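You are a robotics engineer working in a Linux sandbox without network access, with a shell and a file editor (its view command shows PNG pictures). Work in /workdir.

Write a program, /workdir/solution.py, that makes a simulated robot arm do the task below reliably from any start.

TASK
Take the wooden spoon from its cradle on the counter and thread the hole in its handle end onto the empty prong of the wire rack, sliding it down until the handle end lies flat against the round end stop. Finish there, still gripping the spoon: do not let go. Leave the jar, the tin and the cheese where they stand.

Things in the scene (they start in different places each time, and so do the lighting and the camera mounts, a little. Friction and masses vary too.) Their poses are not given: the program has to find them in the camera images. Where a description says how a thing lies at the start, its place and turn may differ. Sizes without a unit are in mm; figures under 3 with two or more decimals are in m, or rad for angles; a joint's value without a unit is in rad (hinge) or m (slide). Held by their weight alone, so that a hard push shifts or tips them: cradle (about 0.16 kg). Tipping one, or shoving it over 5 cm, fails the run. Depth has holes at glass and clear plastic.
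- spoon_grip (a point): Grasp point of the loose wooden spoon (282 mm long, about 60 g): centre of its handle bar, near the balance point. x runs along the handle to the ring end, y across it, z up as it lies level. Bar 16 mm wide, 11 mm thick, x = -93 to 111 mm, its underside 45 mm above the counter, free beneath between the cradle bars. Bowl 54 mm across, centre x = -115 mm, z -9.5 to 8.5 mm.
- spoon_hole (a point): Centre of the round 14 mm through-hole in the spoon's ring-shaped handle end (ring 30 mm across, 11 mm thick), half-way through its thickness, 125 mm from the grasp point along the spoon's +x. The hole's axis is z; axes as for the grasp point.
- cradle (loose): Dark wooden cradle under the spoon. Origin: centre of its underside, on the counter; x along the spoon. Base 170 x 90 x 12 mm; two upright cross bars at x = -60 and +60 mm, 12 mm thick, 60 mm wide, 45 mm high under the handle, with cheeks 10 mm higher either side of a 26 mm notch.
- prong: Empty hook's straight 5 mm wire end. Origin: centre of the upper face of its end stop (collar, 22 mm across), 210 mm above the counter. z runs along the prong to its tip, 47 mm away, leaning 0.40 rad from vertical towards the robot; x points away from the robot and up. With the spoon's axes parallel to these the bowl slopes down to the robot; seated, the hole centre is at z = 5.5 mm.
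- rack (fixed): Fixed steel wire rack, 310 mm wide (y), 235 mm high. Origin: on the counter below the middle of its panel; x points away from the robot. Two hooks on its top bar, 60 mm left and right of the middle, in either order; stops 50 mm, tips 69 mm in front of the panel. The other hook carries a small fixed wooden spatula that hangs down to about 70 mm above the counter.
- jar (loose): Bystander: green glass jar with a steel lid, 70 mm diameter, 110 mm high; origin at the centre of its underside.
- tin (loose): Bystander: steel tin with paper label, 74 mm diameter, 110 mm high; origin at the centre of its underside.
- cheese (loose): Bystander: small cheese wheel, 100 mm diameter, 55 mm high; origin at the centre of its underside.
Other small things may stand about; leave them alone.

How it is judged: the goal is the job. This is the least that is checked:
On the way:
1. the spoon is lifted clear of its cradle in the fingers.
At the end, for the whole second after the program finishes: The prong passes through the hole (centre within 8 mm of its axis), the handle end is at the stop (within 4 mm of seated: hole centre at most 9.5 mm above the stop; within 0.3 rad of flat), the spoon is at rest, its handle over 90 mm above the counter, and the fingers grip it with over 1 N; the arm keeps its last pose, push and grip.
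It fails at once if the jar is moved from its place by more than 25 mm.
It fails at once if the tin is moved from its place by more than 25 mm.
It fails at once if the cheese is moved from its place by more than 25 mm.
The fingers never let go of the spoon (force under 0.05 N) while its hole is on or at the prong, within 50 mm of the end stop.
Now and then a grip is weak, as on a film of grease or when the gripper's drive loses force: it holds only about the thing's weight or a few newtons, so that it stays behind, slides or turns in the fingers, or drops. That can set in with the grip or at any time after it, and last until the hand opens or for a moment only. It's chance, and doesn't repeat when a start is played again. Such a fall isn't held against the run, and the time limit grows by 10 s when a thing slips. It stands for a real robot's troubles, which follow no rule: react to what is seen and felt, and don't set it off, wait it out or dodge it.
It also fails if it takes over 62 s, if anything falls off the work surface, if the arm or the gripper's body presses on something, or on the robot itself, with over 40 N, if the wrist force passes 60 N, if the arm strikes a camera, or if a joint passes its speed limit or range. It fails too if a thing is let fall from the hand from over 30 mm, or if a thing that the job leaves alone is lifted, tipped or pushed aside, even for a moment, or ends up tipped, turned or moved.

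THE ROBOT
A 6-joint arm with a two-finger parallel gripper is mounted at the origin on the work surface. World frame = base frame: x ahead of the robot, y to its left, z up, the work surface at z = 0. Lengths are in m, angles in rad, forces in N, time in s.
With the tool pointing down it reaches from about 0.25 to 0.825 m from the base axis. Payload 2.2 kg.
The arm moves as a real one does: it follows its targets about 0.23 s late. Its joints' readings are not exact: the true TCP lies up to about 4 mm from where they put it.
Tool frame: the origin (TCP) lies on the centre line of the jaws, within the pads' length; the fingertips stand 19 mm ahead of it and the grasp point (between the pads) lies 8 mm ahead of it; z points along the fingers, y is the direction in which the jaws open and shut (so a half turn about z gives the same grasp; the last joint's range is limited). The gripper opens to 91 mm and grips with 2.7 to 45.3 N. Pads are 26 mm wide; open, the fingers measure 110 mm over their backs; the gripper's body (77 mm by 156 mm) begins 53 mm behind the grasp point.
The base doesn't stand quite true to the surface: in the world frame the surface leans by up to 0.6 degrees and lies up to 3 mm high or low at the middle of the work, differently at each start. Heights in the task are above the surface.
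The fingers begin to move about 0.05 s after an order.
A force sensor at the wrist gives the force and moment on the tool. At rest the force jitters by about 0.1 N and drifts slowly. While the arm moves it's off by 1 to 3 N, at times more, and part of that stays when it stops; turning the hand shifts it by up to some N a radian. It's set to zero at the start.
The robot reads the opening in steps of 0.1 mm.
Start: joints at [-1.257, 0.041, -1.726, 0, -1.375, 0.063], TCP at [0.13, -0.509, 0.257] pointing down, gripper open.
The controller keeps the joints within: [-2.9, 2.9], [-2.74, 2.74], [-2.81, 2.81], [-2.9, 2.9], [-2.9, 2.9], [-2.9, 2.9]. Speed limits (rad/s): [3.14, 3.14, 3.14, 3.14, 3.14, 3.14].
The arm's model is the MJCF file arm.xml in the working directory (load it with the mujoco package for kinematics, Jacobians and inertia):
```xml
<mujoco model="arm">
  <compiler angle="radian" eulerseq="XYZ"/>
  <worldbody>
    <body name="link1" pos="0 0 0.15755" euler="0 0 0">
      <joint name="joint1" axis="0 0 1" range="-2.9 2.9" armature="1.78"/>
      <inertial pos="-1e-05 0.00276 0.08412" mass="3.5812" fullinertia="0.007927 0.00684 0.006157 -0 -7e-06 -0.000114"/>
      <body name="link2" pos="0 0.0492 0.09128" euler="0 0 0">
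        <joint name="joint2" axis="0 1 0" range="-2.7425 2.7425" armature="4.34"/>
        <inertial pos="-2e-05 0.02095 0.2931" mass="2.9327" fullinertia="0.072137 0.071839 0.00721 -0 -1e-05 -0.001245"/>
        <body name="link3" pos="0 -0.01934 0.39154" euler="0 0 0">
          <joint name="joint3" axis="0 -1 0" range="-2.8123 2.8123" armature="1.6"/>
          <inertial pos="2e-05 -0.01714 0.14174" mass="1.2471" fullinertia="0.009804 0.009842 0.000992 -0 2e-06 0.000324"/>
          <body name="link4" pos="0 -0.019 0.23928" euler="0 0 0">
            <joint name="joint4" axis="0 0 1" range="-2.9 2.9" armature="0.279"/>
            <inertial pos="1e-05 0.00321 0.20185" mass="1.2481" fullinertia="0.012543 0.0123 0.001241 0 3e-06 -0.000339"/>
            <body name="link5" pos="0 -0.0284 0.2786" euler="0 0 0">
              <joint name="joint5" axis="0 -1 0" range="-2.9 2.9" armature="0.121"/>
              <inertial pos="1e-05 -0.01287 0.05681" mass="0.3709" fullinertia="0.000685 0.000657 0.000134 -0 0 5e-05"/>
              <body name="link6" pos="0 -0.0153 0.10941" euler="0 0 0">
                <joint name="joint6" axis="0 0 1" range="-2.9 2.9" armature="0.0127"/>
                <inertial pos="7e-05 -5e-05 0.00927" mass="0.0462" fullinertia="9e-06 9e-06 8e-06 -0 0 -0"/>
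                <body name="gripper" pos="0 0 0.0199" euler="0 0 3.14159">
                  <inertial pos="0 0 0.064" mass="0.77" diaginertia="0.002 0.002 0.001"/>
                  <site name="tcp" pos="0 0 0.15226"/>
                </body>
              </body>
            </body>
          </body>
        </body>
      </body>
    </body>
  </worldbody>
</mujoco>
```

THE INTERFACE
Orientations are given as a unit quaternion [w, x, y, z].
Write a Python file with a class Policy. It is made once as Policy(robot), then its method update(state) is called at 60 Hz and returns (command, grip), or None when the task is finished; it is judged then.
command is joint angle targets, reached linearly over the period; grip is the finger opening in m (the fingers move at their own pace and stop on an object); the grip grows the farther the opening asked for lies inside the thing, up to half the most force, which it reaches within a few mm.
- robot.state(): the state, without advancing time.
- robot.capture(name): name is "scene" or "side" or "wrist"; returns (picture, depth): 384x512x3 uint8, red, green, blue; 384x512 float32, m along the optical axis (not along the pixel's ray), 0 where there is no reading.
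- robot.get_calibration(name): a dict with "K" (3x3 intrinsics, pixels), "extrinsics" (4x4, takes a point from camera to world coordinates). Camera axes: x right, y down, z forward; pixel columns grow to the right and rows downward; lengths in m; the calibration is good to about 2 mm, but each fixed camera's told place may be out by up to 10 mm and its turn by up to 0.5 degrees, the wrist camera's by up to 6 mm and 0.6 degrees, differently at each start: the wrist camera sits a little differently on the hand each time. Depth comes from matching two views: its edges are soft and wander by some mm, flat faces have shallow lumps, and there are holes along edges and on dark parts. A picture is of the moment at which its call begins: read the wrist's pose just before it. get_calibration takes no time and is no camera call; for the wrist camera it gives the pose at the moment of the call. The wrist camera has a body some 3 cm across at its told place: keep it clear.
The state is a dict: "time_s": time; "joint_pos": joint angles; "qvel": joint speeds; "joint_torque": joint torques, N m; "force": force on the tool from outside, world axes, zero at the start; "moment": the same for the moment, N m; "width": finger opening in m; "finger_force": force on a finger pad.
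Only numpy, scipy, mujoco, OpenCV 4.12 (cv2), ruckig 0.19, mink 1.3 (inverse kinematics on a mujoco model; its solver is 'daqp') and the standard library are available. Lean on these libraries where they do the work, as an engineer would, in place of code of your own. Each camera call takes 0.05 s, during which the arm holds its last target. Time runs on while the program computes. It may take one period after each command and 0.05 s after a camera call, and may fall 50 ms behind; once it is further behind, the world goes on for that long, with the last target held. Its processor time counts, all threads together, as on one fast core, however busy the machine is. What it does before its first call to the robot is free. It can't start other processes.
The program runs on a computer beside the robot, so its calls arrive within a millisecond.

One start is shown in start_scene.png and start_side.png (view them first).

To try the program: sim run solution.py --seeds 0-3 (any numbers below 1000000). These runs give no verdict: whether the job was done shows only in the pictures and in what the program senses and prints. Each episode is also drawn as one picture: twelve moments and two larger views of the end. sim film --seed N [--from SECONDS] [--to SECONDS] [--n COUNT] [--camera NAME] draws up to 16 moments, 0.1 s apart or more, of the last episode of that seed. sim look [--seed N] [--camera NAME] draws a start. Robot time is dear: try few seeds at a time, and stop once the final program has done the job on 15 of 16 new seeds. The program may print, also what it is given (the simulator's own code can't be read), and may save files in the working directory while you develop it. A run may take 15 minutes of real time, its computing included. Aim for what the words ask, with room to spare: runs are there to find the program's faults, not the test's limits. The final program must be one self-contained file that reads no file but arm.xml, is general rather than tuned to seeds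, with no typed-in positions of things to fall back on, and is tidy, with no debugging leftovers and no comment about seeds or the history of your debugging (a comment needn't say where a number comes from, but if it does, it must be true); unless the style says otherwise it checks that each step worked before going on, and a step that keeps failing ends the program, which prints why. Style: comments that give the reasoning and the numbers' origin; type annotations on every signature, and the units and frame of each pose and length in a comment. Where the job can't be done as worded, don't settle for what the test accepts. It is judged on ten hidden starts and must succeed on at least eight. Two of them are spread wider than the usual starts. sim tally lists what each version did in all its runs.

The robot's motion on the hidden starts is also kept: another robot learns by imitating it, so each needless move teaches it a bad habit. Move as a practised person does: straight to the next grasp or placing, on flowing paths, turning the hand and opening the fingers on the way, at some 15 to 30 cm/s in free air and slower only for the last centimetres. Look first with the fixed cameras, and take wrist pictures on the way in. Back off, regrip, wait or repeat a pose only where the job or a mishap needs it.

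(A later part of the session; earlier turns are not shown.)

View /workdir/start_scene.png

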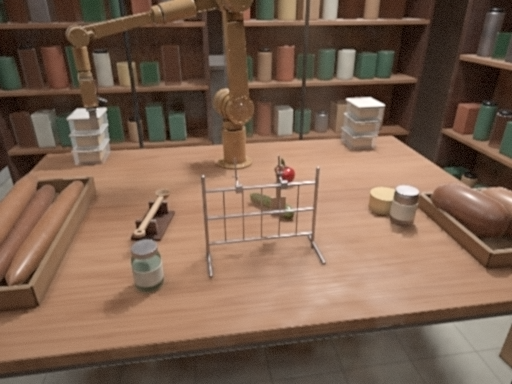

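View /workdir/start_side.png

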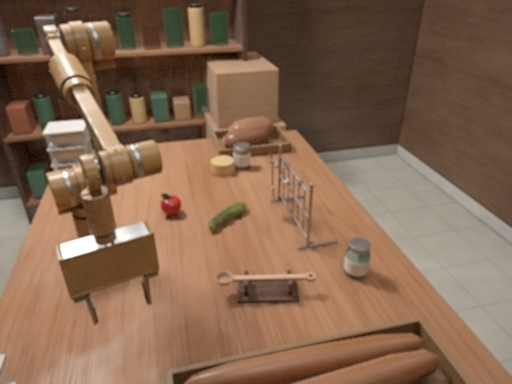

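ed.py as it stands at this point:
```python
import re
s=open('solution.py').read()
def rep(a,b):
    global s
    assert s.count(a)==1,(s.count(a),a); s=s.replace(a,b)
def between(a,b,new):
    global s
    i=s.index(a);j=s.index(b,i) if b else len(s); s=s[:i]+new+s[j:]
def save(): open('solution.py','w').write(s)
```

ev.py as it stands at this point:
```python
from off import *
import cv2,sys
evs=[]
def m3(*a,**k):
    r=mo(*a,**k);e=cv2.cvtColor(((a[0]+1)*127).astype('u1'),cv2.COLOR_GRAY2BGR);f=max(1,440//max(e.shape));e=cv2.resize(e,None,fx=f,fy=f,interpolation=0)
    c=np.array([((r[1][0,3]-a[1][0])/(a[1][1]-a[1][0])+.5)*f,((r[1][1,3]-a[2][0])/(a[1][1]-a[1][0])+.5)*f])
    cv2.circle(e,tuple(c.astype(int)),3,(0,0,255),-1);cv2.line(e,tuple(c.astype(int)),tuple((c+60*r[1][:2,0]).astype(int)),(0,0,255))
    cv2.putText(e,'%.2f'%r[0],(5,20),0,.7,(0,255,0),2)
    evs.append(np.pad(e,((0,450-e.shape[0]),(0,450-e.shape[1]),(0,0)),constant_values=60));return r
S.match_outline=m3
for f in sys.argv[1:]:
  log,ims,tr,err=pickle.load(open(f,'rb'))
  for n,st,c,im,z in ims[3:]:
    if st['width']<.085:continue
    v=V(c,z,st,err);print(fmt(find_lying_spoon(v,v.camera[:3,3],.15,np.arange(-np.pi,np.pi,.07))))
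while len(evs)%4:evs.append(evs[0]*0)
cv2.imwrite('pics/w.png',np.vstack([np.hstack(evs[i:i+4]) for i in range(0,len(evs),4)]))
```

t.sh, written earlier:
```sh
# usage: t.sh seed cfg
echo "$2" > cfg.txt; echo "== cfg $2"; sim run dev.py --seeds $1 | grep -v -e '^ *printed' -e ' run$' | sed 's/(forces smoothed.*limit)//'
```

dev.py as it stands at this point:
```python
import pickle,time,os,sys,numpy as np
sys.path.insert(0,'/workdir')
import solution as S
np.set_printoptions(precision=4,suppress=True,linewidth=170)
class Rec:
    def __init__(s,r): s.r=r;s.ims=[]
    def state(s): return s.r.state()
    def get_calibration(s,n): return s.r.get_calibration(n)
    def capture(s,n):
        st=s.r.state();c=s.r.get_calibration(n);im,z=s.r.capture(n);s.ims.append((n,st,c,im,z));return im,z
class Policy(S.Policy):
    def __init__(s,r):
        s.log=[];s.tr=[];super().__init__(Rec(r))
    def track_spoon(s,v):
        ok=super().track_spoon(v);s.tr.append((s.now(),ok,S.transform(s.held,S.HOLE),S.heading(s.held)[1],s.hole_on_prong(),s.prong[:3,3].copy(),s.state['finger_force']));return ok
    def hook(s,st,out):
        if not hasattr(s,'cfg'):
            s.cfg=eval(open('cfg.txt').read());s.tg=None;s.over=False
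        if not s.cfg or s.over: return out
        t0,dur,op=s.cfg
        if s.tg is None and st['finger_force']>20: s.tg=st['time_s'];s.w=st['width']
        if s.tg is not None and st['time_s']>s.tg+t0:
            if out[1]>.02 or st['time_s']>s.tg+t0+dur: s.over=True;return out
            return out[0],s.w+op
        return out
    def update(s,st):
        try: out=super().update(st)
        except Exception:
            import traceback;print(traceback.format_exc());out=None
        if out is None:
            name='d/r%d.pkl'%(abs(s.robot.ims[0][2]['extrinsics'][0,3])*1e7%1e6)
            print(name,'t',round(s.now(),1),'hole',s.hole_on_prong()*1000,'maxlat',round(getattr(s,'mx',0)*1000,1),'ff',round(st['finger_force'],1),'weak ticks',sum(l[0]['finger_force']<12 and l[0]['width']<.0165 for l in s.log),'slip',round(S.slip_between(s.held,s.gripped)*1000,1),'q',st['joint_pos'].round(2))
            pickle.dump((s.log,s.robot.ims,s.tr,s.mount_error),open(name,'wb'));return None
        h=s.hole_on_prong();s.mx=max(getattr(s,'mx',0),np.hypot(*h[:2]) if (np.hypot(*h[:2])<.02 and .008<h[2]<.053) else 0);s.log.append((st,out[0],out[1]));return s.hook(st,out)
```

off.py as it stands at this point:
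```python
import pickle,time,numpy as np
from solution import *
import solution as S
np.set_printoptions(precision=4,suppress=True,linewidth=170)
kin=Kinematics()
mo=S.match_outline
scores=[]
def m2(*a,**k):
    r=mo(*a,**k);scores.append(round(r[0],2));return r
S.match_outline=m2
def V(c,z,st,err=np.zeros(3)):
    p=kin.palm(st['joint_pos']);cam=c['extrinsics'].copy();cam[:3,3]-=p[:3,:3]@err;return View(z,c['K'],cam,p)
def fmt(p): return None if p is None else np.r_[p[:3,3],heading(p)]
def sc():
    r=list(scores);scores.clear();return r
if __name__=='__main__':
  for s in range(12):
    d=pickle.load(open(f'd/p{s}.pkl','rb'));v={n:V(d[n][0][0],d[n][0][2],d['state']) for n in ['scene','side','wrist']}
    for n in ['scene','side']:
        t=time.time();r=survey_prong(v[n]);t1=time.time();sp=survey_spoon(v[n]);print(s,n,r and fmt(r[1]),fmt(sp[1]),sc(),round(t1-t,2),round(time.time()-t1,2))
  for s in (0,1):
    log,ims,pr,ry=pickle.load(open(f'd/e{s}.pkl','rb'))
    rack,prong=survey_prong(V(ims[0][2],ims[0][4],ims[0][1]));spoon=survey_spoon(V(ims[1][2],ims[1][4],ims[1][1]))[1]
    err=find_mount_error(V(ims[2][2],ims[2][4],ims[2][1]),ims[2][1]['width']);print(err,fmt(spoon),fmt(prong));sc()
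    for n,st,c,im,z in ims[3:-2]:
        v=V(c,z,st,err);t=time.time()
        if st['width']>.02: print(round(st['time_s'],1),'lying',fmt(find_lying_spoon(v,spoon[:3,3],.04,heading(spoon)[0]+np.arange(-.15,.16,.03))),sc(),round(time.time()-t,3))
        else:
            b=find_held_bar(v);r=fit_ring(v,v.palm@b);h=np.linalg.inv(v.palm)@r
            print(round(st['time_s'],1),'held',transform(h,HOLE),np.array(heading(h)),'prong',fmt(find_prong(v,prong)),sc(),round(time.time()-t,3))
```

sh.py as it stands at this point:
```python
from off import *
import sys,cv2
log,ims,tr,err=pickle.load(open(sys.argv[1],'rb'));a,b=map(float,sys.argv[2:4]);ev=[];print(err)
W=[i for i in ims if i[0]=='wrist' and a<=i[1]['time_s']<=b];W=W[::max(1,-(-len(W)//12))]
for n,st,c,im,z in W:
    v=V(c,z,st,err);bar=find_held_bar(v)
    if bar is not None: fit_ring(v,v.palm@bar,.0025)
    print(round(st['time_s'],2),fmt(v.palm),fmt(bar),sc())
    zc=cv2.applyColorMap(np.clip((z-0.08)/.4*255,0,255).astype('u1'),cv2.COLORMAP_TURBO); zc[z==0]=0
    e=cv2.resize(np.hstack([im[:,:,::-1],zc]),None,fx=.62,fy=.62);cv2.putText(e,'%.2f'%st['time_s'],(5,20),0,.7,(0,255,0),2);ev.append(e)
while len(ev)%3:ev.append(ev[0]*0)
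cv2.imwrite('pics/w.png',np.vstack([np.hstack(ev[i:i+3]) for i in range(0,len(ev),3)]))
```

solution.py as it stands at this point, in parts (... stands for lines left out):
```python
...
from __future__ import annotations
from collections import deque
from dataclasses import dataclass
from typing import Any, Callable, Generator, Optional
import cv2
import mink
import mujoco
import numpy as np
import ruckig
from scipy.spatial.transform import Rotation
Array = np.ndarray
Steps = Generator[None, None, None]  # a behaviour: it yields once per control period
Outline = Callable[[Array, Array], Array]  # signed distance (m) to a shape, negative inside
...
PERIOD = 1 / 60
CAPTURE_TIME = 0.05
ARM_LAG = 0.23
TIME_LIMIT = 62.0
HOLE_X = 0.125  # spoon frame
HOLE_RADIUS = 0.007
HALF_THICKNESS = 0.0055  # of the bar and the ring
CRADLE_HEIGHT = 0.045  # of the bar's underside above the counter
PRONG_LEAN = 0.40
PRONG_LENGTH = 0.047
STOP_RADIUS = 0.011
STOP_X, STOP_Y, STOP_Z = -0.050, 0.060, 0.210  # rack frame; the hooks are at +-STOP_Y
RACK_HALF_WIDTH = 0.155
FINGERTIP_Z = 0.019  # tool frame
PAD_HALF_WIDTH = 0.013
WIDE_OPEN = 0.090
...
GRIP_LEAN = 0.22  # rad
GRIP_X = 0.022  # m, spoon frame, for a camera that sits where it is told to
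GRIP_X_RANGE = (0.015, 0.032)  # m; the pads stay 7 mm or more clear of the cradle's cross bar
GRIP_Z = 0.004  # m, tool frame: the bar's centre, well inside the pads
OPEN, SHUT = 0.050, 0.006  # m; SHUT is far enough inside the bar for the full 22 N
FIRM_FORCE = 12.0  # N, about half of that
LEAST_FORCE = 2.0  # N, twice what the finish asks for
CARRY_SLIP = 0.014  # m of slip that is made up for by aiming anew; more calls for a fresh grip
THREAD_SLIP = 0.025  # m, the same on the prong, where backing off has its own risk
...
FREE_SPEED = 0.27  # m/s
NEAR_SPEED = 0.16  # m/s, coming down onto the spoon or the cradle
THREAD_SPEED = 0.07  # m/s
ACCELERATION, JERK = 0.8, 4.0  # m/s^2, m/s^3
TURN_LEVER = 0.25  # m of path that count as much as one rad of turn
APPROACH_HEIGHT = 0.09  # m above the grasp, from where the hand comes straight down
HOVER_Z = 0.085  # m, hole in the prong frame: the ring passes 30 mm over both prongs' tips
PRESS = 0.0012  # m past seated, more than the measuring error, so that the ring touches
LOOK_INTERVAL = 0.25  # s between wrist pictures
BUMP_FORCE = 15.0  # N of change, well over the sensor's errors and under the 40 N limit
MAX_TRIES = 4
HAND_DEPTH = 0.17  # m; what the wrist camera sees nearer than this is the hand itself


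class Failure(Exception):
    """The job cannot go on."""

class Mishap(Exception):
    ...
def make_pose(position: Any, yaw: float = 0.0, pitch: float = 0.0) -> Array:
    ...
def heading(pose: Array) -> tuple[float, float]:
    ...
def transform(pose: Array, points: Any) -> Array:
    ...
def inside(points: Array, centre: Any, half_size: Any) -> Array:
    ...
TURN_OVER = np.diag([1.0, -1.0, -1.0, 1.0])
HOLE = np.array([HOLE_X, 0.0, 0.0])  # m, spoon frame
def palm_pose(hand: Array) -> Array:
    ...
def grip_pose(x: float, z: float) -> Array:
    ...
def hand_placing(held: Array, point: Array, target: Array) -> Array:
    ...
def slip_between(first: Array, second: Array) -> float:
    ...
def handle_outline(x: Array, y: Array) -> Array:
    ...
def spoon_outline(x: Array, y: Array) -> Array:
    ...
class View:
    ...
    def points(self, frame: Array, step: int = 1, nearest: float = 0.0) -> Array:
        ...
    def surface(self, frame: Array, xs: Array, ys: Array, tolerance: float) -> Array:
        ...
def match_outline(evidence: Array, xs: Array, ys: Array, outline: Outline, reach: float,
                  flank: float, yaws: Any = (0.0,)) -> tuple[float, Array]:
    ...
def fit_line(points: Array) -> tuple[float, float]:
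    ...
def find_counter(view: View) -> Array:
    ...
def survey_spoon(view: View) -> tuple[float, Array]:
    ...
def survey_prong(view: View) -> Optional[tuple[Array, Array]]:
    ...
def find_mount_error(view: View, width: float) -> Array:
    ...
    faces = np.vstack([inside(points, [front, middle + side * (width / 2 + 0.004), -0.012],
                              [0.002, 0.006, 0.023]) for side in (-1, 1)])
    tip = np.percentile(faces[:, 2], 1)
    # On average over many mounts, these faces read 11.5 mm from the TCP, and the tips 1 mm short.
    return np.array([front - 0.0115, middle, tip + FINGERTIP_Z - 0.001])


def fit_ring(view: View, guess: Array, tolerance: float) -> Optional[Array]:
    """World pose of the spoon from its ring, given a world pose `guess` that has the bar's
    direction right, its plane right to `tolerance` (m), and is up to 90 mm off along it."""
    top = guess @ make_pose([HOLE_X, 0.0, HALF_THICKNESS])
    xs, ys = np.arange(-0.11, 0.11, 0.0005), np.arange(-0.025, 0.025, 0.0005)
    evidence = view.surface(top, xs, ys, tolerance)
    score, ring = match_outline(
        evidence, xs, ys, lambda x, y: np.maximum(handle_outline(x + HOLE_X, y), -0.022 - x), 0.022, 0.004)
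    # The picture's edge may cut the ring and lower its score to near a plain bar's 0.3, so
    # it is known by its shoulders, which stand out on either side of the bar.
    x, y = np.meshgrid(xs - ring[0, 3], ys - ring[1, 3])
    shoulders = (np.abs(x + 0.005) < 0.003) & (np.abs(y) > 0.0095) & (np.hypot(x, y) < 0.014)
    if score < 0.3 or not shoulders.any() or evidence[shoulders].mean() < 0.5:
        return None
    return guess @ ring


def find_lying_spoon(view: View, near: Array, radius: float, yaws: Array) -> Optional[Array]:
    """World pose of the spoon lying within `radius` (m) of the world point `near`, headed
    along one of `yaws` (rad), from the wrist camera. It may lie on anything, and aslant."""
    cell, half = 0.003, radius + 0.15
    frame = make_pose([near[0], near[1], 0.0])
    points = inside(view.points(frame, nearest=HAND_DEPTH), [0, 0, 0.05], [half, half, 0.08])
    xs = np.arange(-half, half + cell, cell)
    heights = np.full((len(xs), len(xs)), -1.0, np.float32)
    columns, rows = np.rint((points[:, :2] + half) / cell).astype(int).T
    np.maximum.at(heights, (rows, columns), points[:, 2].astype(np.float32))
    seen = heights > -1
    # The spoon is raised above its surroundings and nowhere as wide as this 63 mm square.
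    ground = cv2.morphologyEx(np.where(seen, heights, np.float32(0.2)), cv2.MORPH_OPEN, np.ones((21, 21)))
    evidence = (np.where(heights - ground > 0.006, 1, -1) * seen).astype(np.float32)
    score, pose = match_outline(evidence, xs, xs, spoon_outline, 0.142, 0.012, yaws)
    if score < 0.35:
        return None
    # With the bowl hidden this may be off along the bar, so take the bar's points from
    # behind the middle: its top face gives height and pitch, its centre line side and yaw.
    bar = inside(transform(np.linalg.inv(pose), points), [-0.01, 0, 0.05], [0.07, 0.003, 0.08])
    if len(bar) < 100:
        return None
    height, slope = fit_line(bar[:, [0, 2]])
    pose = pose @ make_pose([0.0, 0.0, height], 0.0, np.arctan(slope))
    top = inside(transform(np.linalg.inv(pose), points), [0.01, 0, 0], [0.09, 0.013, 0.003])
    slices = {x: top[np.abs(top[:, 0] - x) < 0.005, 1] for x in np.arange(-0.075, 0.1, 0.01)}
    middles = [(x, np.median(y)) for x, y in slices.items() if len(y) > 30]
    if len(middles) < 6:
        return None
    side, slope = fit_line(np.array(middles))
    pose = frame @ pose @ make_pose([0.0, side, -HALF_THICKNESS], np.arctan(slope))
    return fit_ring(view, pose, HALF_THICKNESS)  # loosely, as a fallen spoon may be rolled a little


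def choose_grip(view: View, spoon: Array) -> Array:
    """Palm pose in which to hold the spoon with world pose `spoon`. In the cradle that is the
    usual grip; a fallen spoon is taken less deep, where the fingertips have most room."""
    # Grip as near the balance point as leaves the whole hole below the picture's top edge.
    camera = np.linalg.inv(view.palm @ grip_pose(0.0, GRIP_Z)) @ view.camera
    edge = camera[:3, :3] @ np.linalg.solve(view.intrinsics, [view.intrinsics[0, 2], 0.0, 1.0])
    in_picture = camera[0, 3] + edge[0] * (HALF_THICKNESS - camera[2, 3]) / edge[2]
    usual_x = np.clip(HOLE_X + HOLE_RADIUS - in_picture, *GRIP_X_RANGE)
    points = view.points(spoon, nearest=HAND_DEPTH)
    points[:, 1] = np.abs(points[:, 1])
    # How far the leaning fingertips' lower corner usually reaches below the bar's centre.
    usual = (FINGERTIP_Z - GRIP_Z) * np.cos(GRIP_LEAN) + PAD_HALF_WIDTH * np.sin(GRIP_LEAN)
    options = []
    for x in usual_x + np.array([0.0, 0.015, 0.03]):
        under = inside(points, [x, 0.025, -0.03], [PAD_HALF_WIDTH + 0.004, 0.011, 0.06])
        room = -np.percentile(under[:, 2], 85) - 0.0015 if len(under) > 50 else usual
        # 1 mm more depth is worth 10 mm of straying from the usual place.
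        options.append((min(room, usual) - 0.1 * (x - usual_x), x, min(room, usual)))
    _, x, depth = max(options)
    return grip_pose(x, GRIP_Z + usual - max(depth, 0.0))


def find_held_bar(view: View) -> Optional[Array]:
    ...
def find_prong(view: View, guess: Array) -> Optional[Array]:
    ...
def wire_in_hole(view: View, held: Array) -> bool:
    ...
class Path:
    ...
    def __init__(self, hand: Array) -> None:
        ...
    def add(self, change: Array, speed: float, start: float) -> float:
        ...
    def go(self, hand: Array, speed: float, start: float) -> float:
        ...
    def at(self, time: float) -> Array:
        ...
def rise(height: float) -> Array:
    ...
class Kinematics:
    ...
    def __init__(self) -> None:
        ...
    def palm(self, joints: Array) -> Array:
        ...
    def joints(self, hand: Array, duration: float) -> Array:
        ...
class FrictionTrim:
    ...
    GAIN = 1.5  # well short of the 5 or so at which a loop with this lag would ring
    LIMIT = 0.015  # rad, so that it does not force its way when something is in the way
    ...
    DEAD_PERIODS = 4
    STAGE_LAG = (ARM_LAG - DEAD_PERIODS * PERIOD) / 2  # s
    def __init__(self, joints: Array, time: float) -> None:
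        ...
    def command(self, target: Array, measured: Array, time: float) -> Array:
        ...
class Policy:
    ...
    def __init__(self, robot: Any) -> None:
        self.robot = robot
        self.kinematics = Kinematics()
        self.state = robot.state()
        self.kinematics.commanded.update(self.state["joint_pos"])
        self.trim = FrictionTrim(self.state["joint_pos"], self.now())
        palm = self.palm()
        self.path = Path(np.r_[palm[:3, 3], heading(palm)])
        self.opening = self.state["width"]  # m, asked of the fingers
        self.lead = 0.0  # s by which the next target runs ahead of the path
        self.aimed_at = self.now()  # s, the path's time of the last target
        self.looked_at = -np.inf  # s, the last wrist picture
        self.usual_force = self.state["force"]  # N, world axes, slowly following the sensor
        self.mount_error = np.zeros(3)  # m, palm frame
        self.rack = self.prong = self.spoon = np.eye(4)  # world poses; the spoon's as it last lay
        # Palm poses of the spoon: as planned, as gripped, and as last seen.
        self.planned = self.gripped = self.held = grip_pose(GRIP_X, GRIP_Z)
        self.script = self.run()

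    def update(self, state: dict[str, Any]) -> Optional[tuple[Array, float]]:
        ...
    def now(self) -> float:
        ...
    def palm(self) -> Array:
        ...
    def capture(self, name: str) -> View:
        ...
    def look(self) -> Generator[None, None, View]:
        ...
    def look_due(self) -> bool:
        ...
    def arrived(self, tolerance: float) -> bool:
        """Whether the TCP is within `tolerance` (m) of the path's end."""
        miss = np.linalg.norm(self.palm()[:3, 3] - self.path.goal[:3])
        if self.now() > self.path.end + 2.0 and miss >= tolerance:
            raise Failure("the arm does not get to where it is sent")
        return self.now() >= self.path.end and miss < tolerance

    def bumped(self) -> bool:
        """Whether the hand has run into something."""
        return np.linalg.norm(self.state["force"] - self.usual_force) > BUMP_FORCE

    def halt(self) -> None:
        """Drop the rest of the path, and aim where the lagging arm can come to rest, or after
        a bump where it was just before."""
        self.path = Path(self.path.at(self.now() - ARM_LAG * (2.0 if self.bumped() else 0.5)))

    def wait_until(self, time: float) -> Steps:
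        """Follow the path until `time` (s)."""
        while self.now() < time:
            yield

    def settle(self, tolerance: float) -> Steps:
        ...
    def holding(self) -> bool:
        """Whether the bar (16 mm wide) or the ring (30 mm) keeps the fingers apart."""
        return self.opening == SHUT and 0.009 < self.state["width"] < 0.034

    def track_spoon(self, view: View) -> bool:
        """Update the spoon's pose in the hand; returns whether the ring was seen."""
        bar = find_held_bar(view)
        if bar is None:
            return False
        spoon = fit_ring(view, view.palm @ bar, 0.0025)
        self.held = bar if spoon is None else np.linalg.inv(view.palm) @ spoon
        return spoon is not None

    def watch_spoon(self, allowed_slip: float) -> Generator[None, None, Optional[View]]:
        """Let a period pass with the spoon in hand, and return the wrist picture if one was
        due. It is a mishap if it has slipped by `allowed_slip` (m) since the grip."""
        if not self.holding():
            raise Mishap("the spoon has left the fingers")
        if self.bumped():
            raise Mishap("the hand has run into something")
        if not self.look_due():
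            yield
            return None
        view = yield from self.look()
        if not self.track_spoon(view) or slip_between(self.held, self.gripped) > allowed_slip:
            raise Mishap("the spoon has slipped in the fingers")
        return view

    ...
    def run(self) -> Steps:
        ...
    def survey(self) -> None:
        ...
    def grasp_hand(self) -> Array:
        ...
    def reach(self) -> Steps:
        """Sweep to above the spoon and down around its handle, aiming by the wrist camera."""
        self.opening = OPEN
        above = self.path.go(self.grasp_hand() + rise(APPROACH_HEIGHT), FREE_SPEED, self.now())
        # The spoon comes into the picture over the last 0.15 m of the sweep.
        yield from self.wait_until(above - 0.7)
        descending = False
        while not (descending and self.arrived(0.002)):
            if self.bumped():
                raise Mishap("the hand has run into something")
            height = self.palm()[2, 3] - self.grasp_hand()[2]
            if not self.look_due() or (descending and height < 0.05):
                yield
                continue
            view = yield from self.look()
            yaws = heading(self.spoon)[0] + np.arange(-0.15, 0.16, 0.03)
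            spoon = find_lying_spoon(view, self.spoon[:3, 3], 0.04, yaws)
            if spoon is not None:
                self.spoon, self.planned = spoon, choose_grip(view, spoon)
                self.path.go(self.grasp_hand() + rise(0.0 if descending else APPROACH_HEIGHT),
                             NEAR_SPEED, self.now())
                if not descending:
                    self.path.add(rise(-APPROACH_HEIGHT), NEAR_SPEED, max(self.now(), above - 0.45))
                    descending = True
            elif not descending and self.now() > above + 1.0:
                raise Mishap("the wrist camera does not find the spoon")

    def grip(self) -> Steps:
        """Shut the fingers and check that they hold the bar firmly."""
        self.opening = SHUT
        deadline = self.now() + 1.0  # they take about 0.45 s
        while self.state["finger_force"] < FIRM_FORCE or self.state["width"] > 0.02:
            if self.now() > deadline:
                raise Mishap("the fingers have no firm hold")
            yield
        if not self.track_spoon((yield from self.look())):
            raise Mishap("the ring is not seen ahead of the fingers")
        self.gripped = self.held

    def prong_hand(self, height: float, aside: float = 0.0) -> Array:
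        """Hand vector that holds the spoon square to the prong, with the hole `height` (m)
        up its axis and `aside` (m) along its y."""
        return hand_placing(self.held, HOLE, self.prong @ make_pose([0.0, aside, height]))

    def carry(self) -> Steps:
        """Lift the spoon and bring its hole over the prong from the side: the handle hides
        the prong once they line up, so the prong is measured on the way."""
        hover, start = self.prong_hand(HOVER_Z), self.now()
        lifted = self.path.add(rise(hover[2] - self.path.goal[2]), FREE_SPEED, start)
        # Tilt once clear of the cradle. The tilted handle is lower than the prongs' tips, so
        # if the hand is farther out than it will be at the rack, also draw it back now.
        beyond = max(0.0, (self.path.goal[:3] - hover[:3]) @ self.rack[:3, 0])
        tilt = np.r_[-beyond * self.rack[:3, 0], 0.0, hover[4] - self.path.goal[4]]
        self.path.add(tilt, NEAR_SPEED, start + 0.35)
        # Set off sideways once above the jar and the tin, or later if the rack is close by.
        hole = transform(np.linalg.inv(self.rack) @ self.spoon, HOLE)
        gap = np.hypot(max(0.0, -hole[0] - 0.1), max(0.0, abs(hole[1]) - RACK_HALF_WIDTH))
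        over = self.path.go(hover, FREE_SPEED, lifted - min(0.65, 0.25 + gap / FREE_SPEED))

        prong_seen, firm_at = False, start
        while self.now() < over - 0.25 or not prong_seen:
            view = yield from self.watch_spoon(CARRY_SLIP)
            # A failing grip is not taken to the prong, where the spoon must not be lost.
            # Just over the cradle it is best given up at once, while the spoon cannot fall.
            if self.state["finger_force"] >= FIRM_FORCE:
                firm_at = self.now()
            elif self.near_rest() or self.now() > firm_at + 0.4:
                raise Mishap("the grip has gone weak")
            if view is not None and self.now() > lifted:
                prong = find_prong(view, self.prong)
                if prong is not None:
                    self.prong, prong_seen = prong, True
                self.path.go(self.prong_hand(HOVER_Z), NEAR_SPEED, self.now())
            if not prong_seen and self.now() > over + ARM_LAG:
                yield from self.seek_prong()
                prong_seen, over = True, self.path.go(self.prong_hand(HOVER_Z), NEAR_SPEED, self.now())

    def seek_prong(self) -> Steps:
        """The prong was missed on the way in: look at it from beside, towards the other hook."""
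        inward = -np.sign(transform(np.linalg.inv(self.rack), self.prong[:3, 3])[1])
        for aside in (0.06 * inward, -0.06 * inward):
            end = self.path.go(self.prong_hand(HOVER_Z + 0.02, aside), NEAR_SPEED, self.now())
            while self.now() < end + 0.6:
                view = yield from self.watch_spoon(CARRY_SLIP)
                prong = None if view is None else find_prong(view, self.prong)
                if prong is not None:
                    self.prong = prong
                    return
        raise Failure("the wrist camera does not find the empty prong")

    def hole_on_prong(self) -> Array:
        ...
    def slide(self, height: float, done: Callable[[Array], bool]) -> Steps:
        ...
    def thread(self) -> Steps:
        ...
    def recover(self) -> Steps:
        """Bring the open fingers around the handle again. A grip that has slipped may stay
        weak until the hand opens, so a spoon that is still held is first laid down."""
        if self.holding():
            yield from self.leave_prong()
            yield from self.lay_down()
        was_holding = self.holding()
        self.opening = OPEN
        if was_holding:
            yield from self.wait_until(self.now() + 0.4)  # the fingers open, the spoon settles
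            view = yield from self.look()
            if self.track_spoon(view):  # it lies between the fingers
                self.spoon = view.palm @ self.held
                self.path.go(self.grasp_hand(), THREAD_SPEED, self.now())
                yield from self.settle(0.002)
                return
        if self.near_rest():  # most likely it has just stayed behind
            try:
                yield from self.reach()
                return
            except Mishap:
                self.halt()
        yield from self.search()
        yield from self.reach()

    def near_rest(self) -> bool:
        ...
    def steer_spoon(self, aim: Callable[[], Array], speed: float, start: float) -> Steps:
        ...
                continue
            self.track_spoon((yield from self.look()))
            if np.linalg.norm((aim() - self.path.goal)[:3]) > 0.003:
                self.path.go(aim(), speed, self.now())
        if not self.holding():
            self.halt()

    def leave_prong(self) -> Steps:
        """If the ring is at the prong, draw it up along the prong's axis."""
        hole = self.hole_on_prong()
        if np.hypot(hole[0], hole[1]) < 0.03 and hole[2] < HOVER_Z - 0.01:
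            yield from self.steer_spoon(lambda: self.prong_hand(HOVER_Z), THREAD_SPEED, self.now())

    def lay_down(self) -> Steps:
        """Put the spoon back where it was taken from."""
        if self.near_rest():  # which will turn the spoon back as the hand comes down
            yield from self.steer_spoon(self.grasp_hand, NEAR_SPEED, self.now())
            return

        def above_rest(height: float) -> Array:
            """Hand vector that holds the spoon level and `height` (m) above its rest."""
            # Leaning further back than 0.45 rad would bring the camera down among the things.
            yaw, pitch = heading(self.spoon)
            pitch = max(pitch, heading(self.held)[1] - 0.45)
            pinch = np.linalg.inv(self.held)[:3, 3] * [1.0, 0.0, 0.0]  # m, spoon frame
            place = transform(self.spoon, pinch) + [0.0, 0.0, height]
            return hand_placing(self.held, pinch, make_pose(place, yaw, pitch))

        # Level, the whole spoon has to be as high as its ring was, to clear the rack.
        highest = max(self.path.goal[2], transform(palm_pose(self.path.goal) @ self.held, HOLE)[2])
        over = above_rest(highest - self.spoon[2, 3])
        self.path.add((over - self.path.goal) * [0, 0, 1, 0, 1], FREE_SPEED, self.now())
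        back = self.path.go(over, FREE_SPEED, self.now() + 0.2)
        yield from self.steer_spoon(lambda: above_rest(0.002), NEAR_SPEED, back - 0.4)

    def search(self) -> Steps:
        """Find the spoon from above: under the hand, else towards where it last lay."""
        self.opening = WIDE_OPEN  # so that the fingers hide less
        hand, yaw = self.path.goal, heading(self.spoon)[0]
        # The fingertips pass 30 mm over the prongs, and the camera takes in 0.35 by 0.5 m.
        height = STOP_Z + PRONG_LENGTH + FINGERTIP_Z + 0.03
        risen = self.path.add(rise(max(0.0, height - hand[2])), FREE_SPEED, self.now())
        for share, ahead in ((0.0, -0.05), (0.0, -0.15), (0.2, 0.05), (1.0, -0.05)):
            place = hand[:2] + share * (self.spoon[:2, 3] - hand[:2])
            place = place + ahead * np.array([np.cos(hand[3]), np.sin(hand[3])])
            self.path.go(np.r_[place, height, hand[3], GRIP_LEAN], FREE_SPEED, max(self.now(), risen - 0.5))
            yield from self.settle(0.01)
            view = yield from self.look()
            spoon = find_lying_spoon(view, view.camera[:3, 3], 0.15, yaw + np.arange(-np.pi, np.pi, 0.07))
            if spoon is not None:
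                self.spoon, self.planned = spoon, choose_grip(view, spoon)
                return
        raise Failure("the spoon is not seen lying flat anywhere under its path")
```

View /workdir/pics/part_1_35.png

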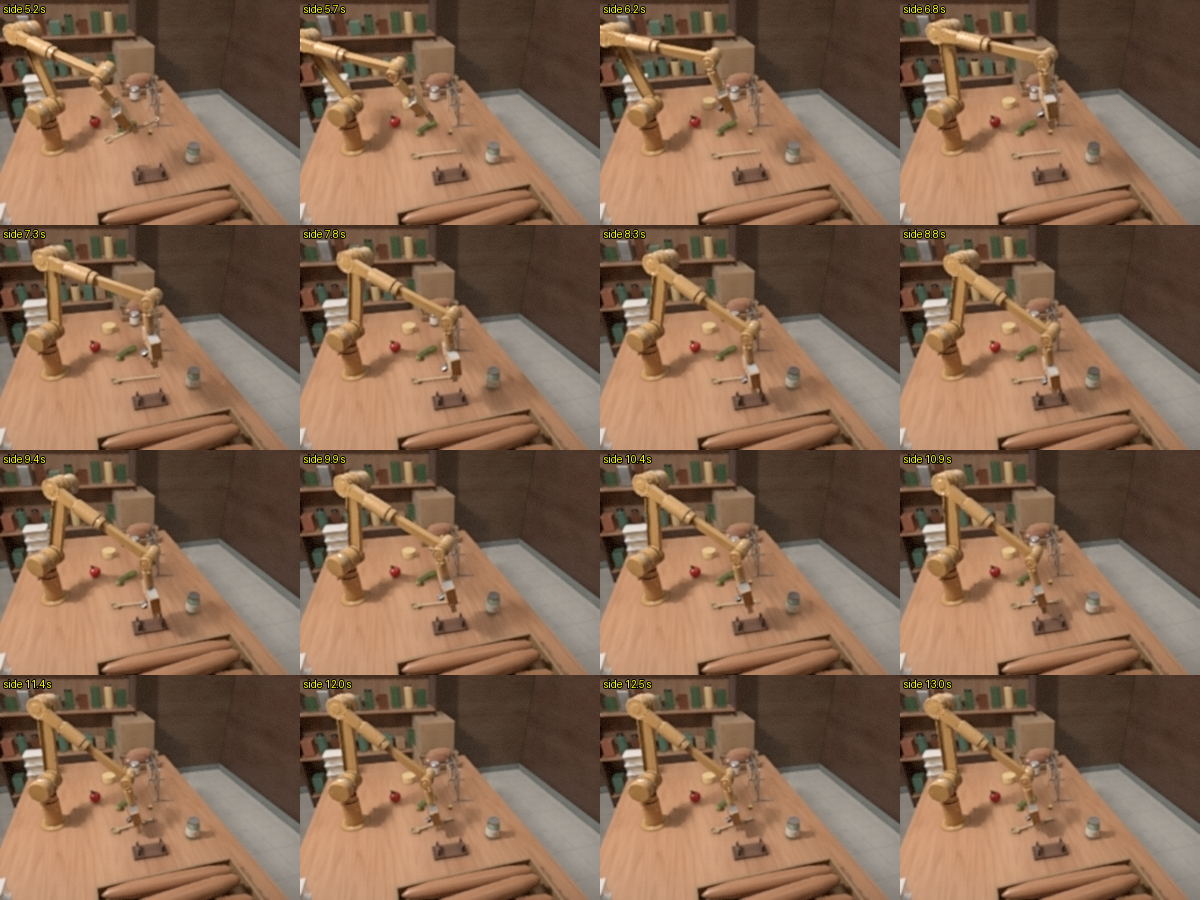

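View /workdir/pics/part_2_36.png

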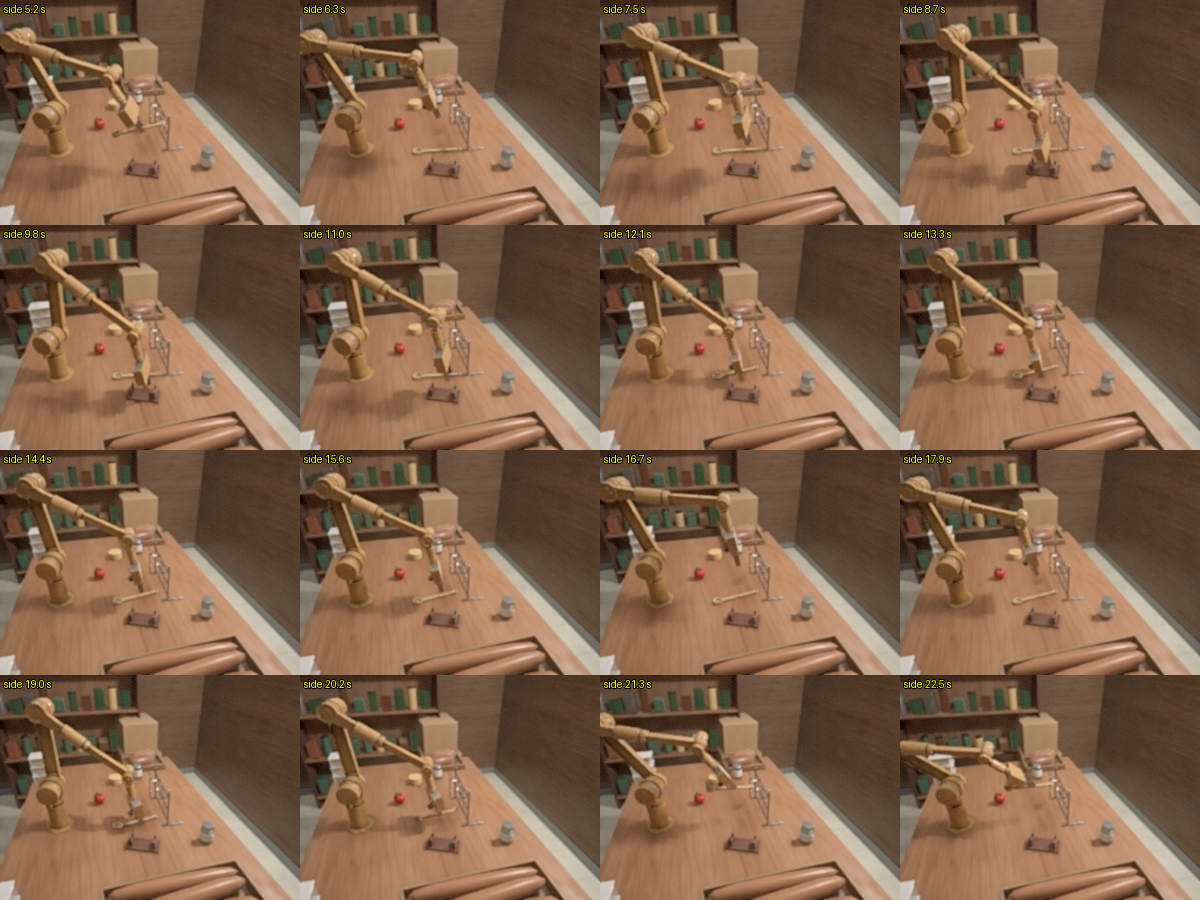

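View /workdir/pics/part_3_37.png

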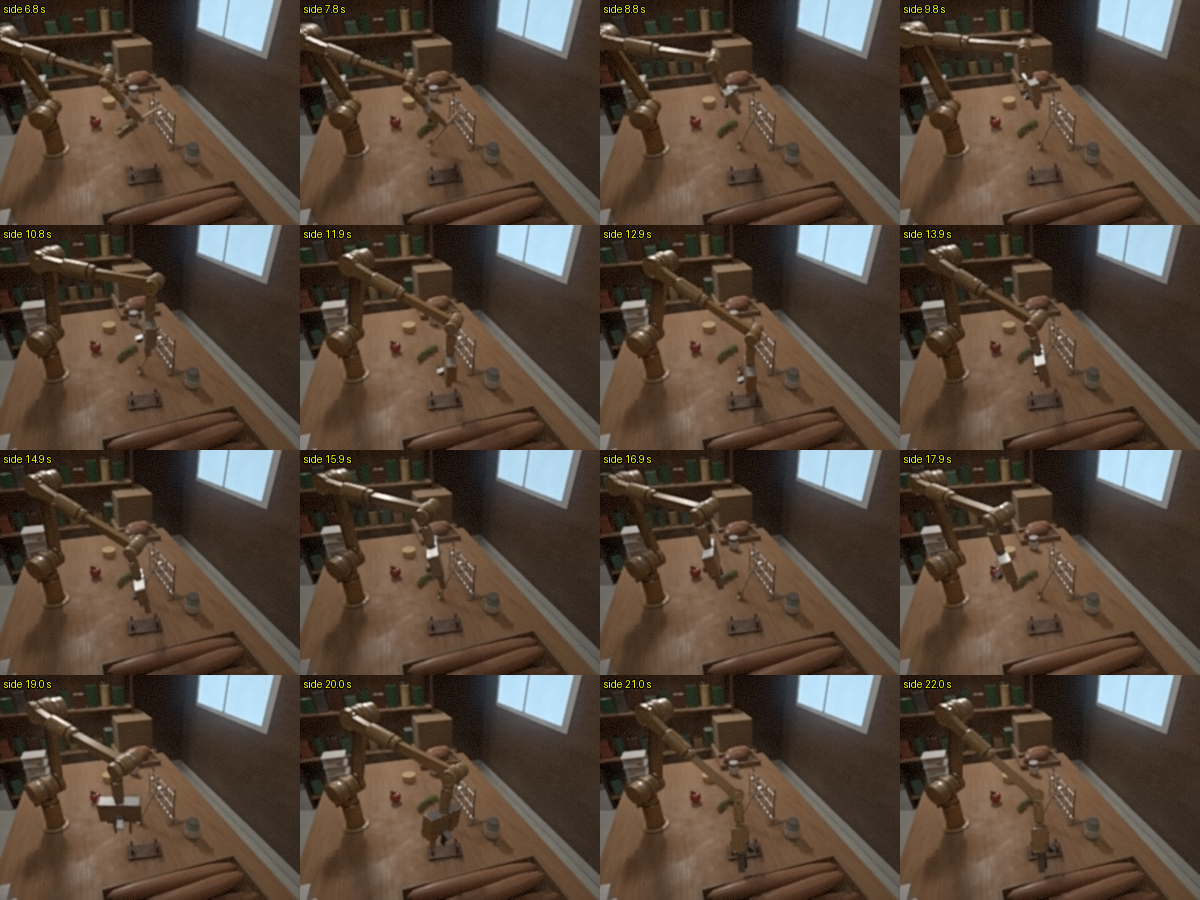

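```bash
cd /workdir; python - <<'E'
from ed import *
rep("def fit_ring(view: View, guess: Array, tolerance: float) ->","def fit_ring(view: View, guess: Array, tolerance: float, least_score: float) ->")
between("    # The picture's edge may cut the ring","    x, y = np.meshgrid(xs - ring","    # A plain bar scores up to 0.3 too; what tells the ring is its shoulders on either side.\n")
rep("if score < 0.3 or not shoulders","if score < least_score or not shoulders")
rep('''    return fit_ring(view, pose, HALF_THICKNESS)  # loosely, as a fallen spoon may be rolled a little''','''    # A loose tolerance, as a fallen spoon may be rolled a little; a whole ring scores over 0.5.
    spoon = fit_ring(view, pose, HALF_THICKNESS, 0.45)
    return spoon if spoon is not None and np.abs(spoon[:2, 3] - near[:2]).max() < radius else None''')
rep("        spoon = fit_ring(view, view.palm @ bar, 0.0025)\n","        spoon = fit_ring(view, view.palm @ bar, 0.003, 0.3)  # the picture's edge cuts the ring\n")
rep("find_lying_spoon(view, self.spoon[:3, 3], 0.04, yaws)","find_lying_spoon(view, self.spoon[:3, 3], 0.05, yaws)")
rep("view.camera[:3, 3], 0.15,","view.camera[:3, 3], 0.2,")
rep("cell, half = 0.003, radius + 0.15","cell, half = 0.003, radius + 0.14")
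rep("85) - 0.0015 if","85) - 0.0025 if")
rep('''        """Whether the bar (16 mm wide) or the ring (30 mm) keeps the fingers apart."""
        return self.opening == SHUT and 0.009 < self.state["width"] < 0.034
''','''        """Whether the bar (16 mm wide) or the ring (30 mm) keeps the fingers apart. Fingers
        without force may stay apart by themselves, so then the camera has to agree."""
        apart = self.opening == SHUT and 0.009 < self.state["width"] < 0.034
        return apart and (self.bar_seen or self.state["finger_force"] > 1.0)
''')
rep('''        bar = find_held_bar(view)
        if bar is None:
            return False
''','''        bar = find_held_bar(view)
        self.bar_seen = bar is not None
        if bar is None:
            return False
''')
rep('''        self.script = self.run()''','''        self.bar_seen = False  # between the fingers, in the last picture
        self.prong_measured = False  # by the wrist camera
        self.script = self.run()''')
between("    def bumped(self)","    def wait_until",'''    def bumped(self, force: float = BUMP_FORCE) -> bool:
        """Whether the hand has run into something, with more than `force` (N)."""
        return np.linalg.norm(self.state["force"] - self.usual_force) > force

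    def hand(self) -> Array:
        """Measured hand vector."""
        palm = self.palm()
        return np.r_[palm[:3, 3], heading(palm)]

    def halt(self) -> None:
        """Drop the rest of the path, and aim where the lagging arm can come to rest, or after
        a bump where it is, so that it stops pushing."""
        self.path = Path(self.hand() if self.bumped() else self.path.at(self.now() - ARM_LAG / 2))

''')
rep('''        palm = self.palm()
        self.path = Path(np.r_[palm[:3, 3], heading(palm)])
''','''        self.path = Path(self.hand())
''')
rep("MAX_TRIES = 4","TOUCH_FORCE = 7.0  # N of change, over the sensor's errors in slow motion\nMAX_TRIES = 5")
between("            if self.bumped():\n                raise Mishap(\"the hand has run into something\")\n            height","            if not self.look_due() or (desc",'''            height = self.palm()[2, 3] - self.grasp_hand()[2]
            if descending and height < 0.006 and self.bumped(TOUCH_FORCE):
                self.path = Path(self.hand() + rise(0.001))  # the fingertips are on the counter
                return
            if self.bumped():
                raise Mishap("the hand has run into something")
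''')
rep('''                self.path.go(self.grasp_hand() + rise(0.0 if descending else APPROACH_HEIGHT),
                             NEAR_SPEED, self.now())
                if not descending:
                    self.path.add(rise(-APPROACH_HEIGHT), NEAR_SPEED, max(self.now(), above - 0.45))
''','''                self.path.go(self.grasp_hand() + rise(0.0 if descending else APPROACH_HEIGHT),
                             NEAR_SPEED, self.now())
                if not descending:  # set off down as the sweep and its correction die away
                    self.path.add(rise(-APPROACH_HEIGHT), NEAR_SPEED, max(self.now(), self.path.end - 0.45))
''')
between("        deadline = self.now() + 1.0  # they take","    def prong_hand",'''        deadline = self.now() + 1.2  # they take about 0.45 s
        # Until they are down to the bar's 16 mm, it is still being turned square to the pads.
        while self.state["finger_force"] < FIRM_FORCE or self.state["width"] > 0.0168:
            if self.now() > deadline:
                raise Mishap("the fingers have no firm hold")
            yield
        while not self.track_spoon((yield from self.look())):
            if self.now() > deadline:
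                raise Mishap("the ring is not seen ahead of the fingers")
        self.gripped = self.held

''')
between("        hover, start = self.prong_hand(HOVER_Z), self.now()","        # Tilt once clear",'''        hover, start = self.prong_hand(HOVER_Z), self.now()
        hole = transform(np.linalg.inv(self.rack) @ self.spoon, HOLE)  # m, rack frame
        if abs(hole[1]) < RACK_HALF_WIDTH + 0.03 and hole[0] > CLEAR_X:
            # The ring lies under the hooks: draw it out, staying below the spatula.
            out = np.r_[(CLEAR_X - hole[0]) * self.rack[:3, 0], 0.0, 0.0]
            self.path.add(rise(0.02), NEAR_SPEED, start)
            start = self.path.add(out, NEAR_SPEED, start + 0.25) - 0.3
        lifted = self.path.add(rise(hover[2] - self.path.goal[2]), FREE_SPEED, start)
''')
rep('''        hole = transform(np.linalg.inv(self.rack) @ self.spoon, HOLE)
        gap = np.hypot(max(0.0, -hole[0] - 0.1),''','''        gap = np.hypot(max(0.0, CLEAR_X - hole[0]),''')
rep("PRESS = ","CLEAR_X = -0.115  # m, hole in the rack frame: the ring stays 30 mm short of the prongs' tips\nPRESS = ")
rep("        prong_seen, firm_at = False, start\n        while self.now() < over - 0.25 or not prong_seen:","        firm_at = self.now()\n        while self.now() < over - 0.25 or not self.prong_measured:")
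rep('''                prong = find_prong(view, self.prong)
                if prong is not None:
                    self.prong, prong_seen = prong, True
''','''                self.measure_prong(view)
''')
between("            if not prong_seen and","    def seek_prong",'''            if not self.prong_measured and self.now() > over + ARM_LAG:
                yield from self.seek_prong()
                over = self.path.go(self.prong_hand(HOVER_Z), NEAR_SPEED, self.now())

    def measure_prong(self, view: View) -> None:
        """Update the prong's pose if this wrist picture shows it."""
        prong = find_prong(view, self.prong)
        if prong is not None:
            self.prong, self.prong_measured = prong, True

''')
rep('''                prong = None if view is None else find_prong(view, self.prong)
                if prong is not None:
                    self.prong = prong
                    return
''','''                if view is not None:
                    self.measure_prong(view)
                if self.prong_measured:
                    return
''')
between("        if self.holding():\n            yield from self.leave_prong()","        if self.near_rest():  # most",'''        hole = self.hole_on_prong()
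        at_prong = np.hypot(hole[0], hole[1]) < 0.03 and 0.0 < hole[2] < HOVER_Z - 0.01
        if at_prong and self.holding():
            off = np.r_[(HOVER_Z - hole[2]) * self.prong[:3, 2], 0.0, 0.0] + self.path.goal
            yield from self.steer_spoon(lambda: off, THREAD_SPEED, self.now())
        if at_prong and hole[2] < PRONG_LENGTH and not self.holding():
            raise Failure("the spoon has left the fingers while on the prong")
        if self.holding():
            yield from self.lay_down()
        laid_down = self.holding()
        self.opening = OPEN
        if laid_down:
            yield from self.wait_until(self.now() + 0.4)  # the fingers open, the spoon settles
            view = yield from self.look()
            if self.track_spoon(view):  # it lies between the fingers
                lowest = self.grasp_hand()[2]  # m; the fingertips are known to have room down to here
                self.spoon = view.palm @ self.held
                grasp = self.grasp_hand()
                self.path.go(grasp + rise(max(0.0, lowest - grasp[2])), THREAD_SPEED, self.now())
                yield from self.settle(0.002)
                return
''')
between("    def leave_prong","    def lay_down","")
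rep('''            # Leaning further back than 0.45 rad would bring the camera down among the things.
            yaw, pitch = heading(self.spoon)
            pitch = max(pitch, heading(self.held)[1] - 0.45)
''','''            # Leaning more than 0.45 rad would bring the camera or the hand down among the things.
            yaw, pitch = heading(self.spoon)
            pitch = heading(self.held)[1] + np.clip(pitch - heading(self.held)[1], -0.45, 0.45)
''')
save()
s=open('dev.py').read()
s=s.replace("s.ims.append((n,st,c,im,z))","s.ims.append((n,st,c,im[::2,::2].copy(),(z*20000).clip(0,65535).astype('u2')))")
s=s.replace("        t0,dur,op=s.cfg\n","        t0,dur,op=s.cfg[:3]\n")
s=s.replace("    def hook(s,st,out):","""    def reach(s):
        c=eval(open('cfg.txt').read())
        S.GRIP_X_RANGE=(c[3],c[3]) if c and len(c)>3 and s.now()<1 else (.015,.032)
        yield from super().reach()
        if c and len(c)>3: S.CARRY_SLIP=.014
    def hook(s,st,out):""")
open('dev.py','w').write(s)
s=open('off.py').read()
s=s.replace("    p=kin.palm(st['joint_pos']);","    if z.dtype==np.uint16: z=(z/20000).astype('f4')\n    p=kin.palm(st['joint_pos']);");open('off.py','w').write(s)
s=open('sh.py').read()
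s=s.replace("v=V(c,z,st,err);","v=V(c,z,st,err);z=v.depth;im=cv2.resize(im,(512,384));").replace(",.0025)",",.003,.3)");open('sh.py','w').write(s)
E
python ev.py d/r535856.pkl d/r590053.pkl
sh t.sh 31 "(1.1,0.3,0.004)"; sh t.sh 35 "(1.3,99,0.00009)"; sh t.sh 36 "(1.3,99,0.00014)"; sh t.sh 38 "(1.2,99,0.00003,0.085)"
```

```text
[ 0.4566 -0.2448  0.0109  0.1253 -0.0188]
None
None
None
None
== cfg (1.1,0.3,0.004)
seed 31: ran (19.31 s, 1.34 s of it while the program computed)
  peaks : {'wrist_N': 40.1, 'joint_speed': 0.34}
    At 5.3 s the spoon has slipped in the fingers.
    At 8.4 s the hand has run into something.
    The spoon is threaded, seated and held.
    d/r535856.pkl t 18.0 hole [0.3048 0.1583 6.2175] maxlat 1.8 ff 22.6 weak ticks 3 slip 1.6 q [ 0.62 -0.37 -2.36 -0.44 -0.62  0.74]
seed 31 drawn, picture: /workdir/pics/film_60_31.png
== cfg (1.3,99,0.00009)
seed 35: ran (16.24 s, 0.81 s of it while the program computed)
  peaks : {'wrist_N': 2.19, 'joint_speed': 0.47}
    At 5.6 s the spoon has slipped in the fingers.
    The spoon is threaded, seated and held.
    d/r573116.pkl t 14.9 hole [0.5594 0.2947 5.6501] maxlat 2.1 ff 22.6 weak ticks 32 slip 5.2 q [ 0.77  0.03 -2.02 -0.62 -0.82  1.28]
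seed 35 drawn, picture: /workdir/pics/film_61_35.png
== cfg (1.3,99,0.00014)
seed 36: ran (17.17 s, 0.88 s of it while the program computed)
  peaks : {'wrist_N': 2.14, 'joint_speed': 0.45}
    At 5.5 s the spoon has slipped in the fingers.
    The spoon is threaded, seated and held.
    d/r491091.pkl t 15.8 hole [0.3143 0.1317 5.4772] maxlat 3.4 ff 22.6 weak ticks 16 slip 1.3 q [-0.11 -0.53 -2.43  0.07 -0.63 -0.11]
seed 36 drawn, picture: /workdir/pics/film_62_36.png
== cfg (1.2,99,0.00003,0.085)
seed 38: ran (18.83 s, 0.45 s of it while the program computed)
  peaks : {'wrist_N': 11.09, 'joint_speed': 0.64}
    At 6.5 s the spoon has slipped in the fingers.
    The spoon is threaded, seated and held.
    d/r468769.pkl t 17.5 hole [0.7597 0.2873 5.6806] maxlat 1.6 ff 22.6 weak ticks 178 slip 0.6 q [ 0.37  0.05 -1.96 -0.5  -0.67  0.88]
seed 38 drawn, picture: /workdir/pics/film_63_38.png
```

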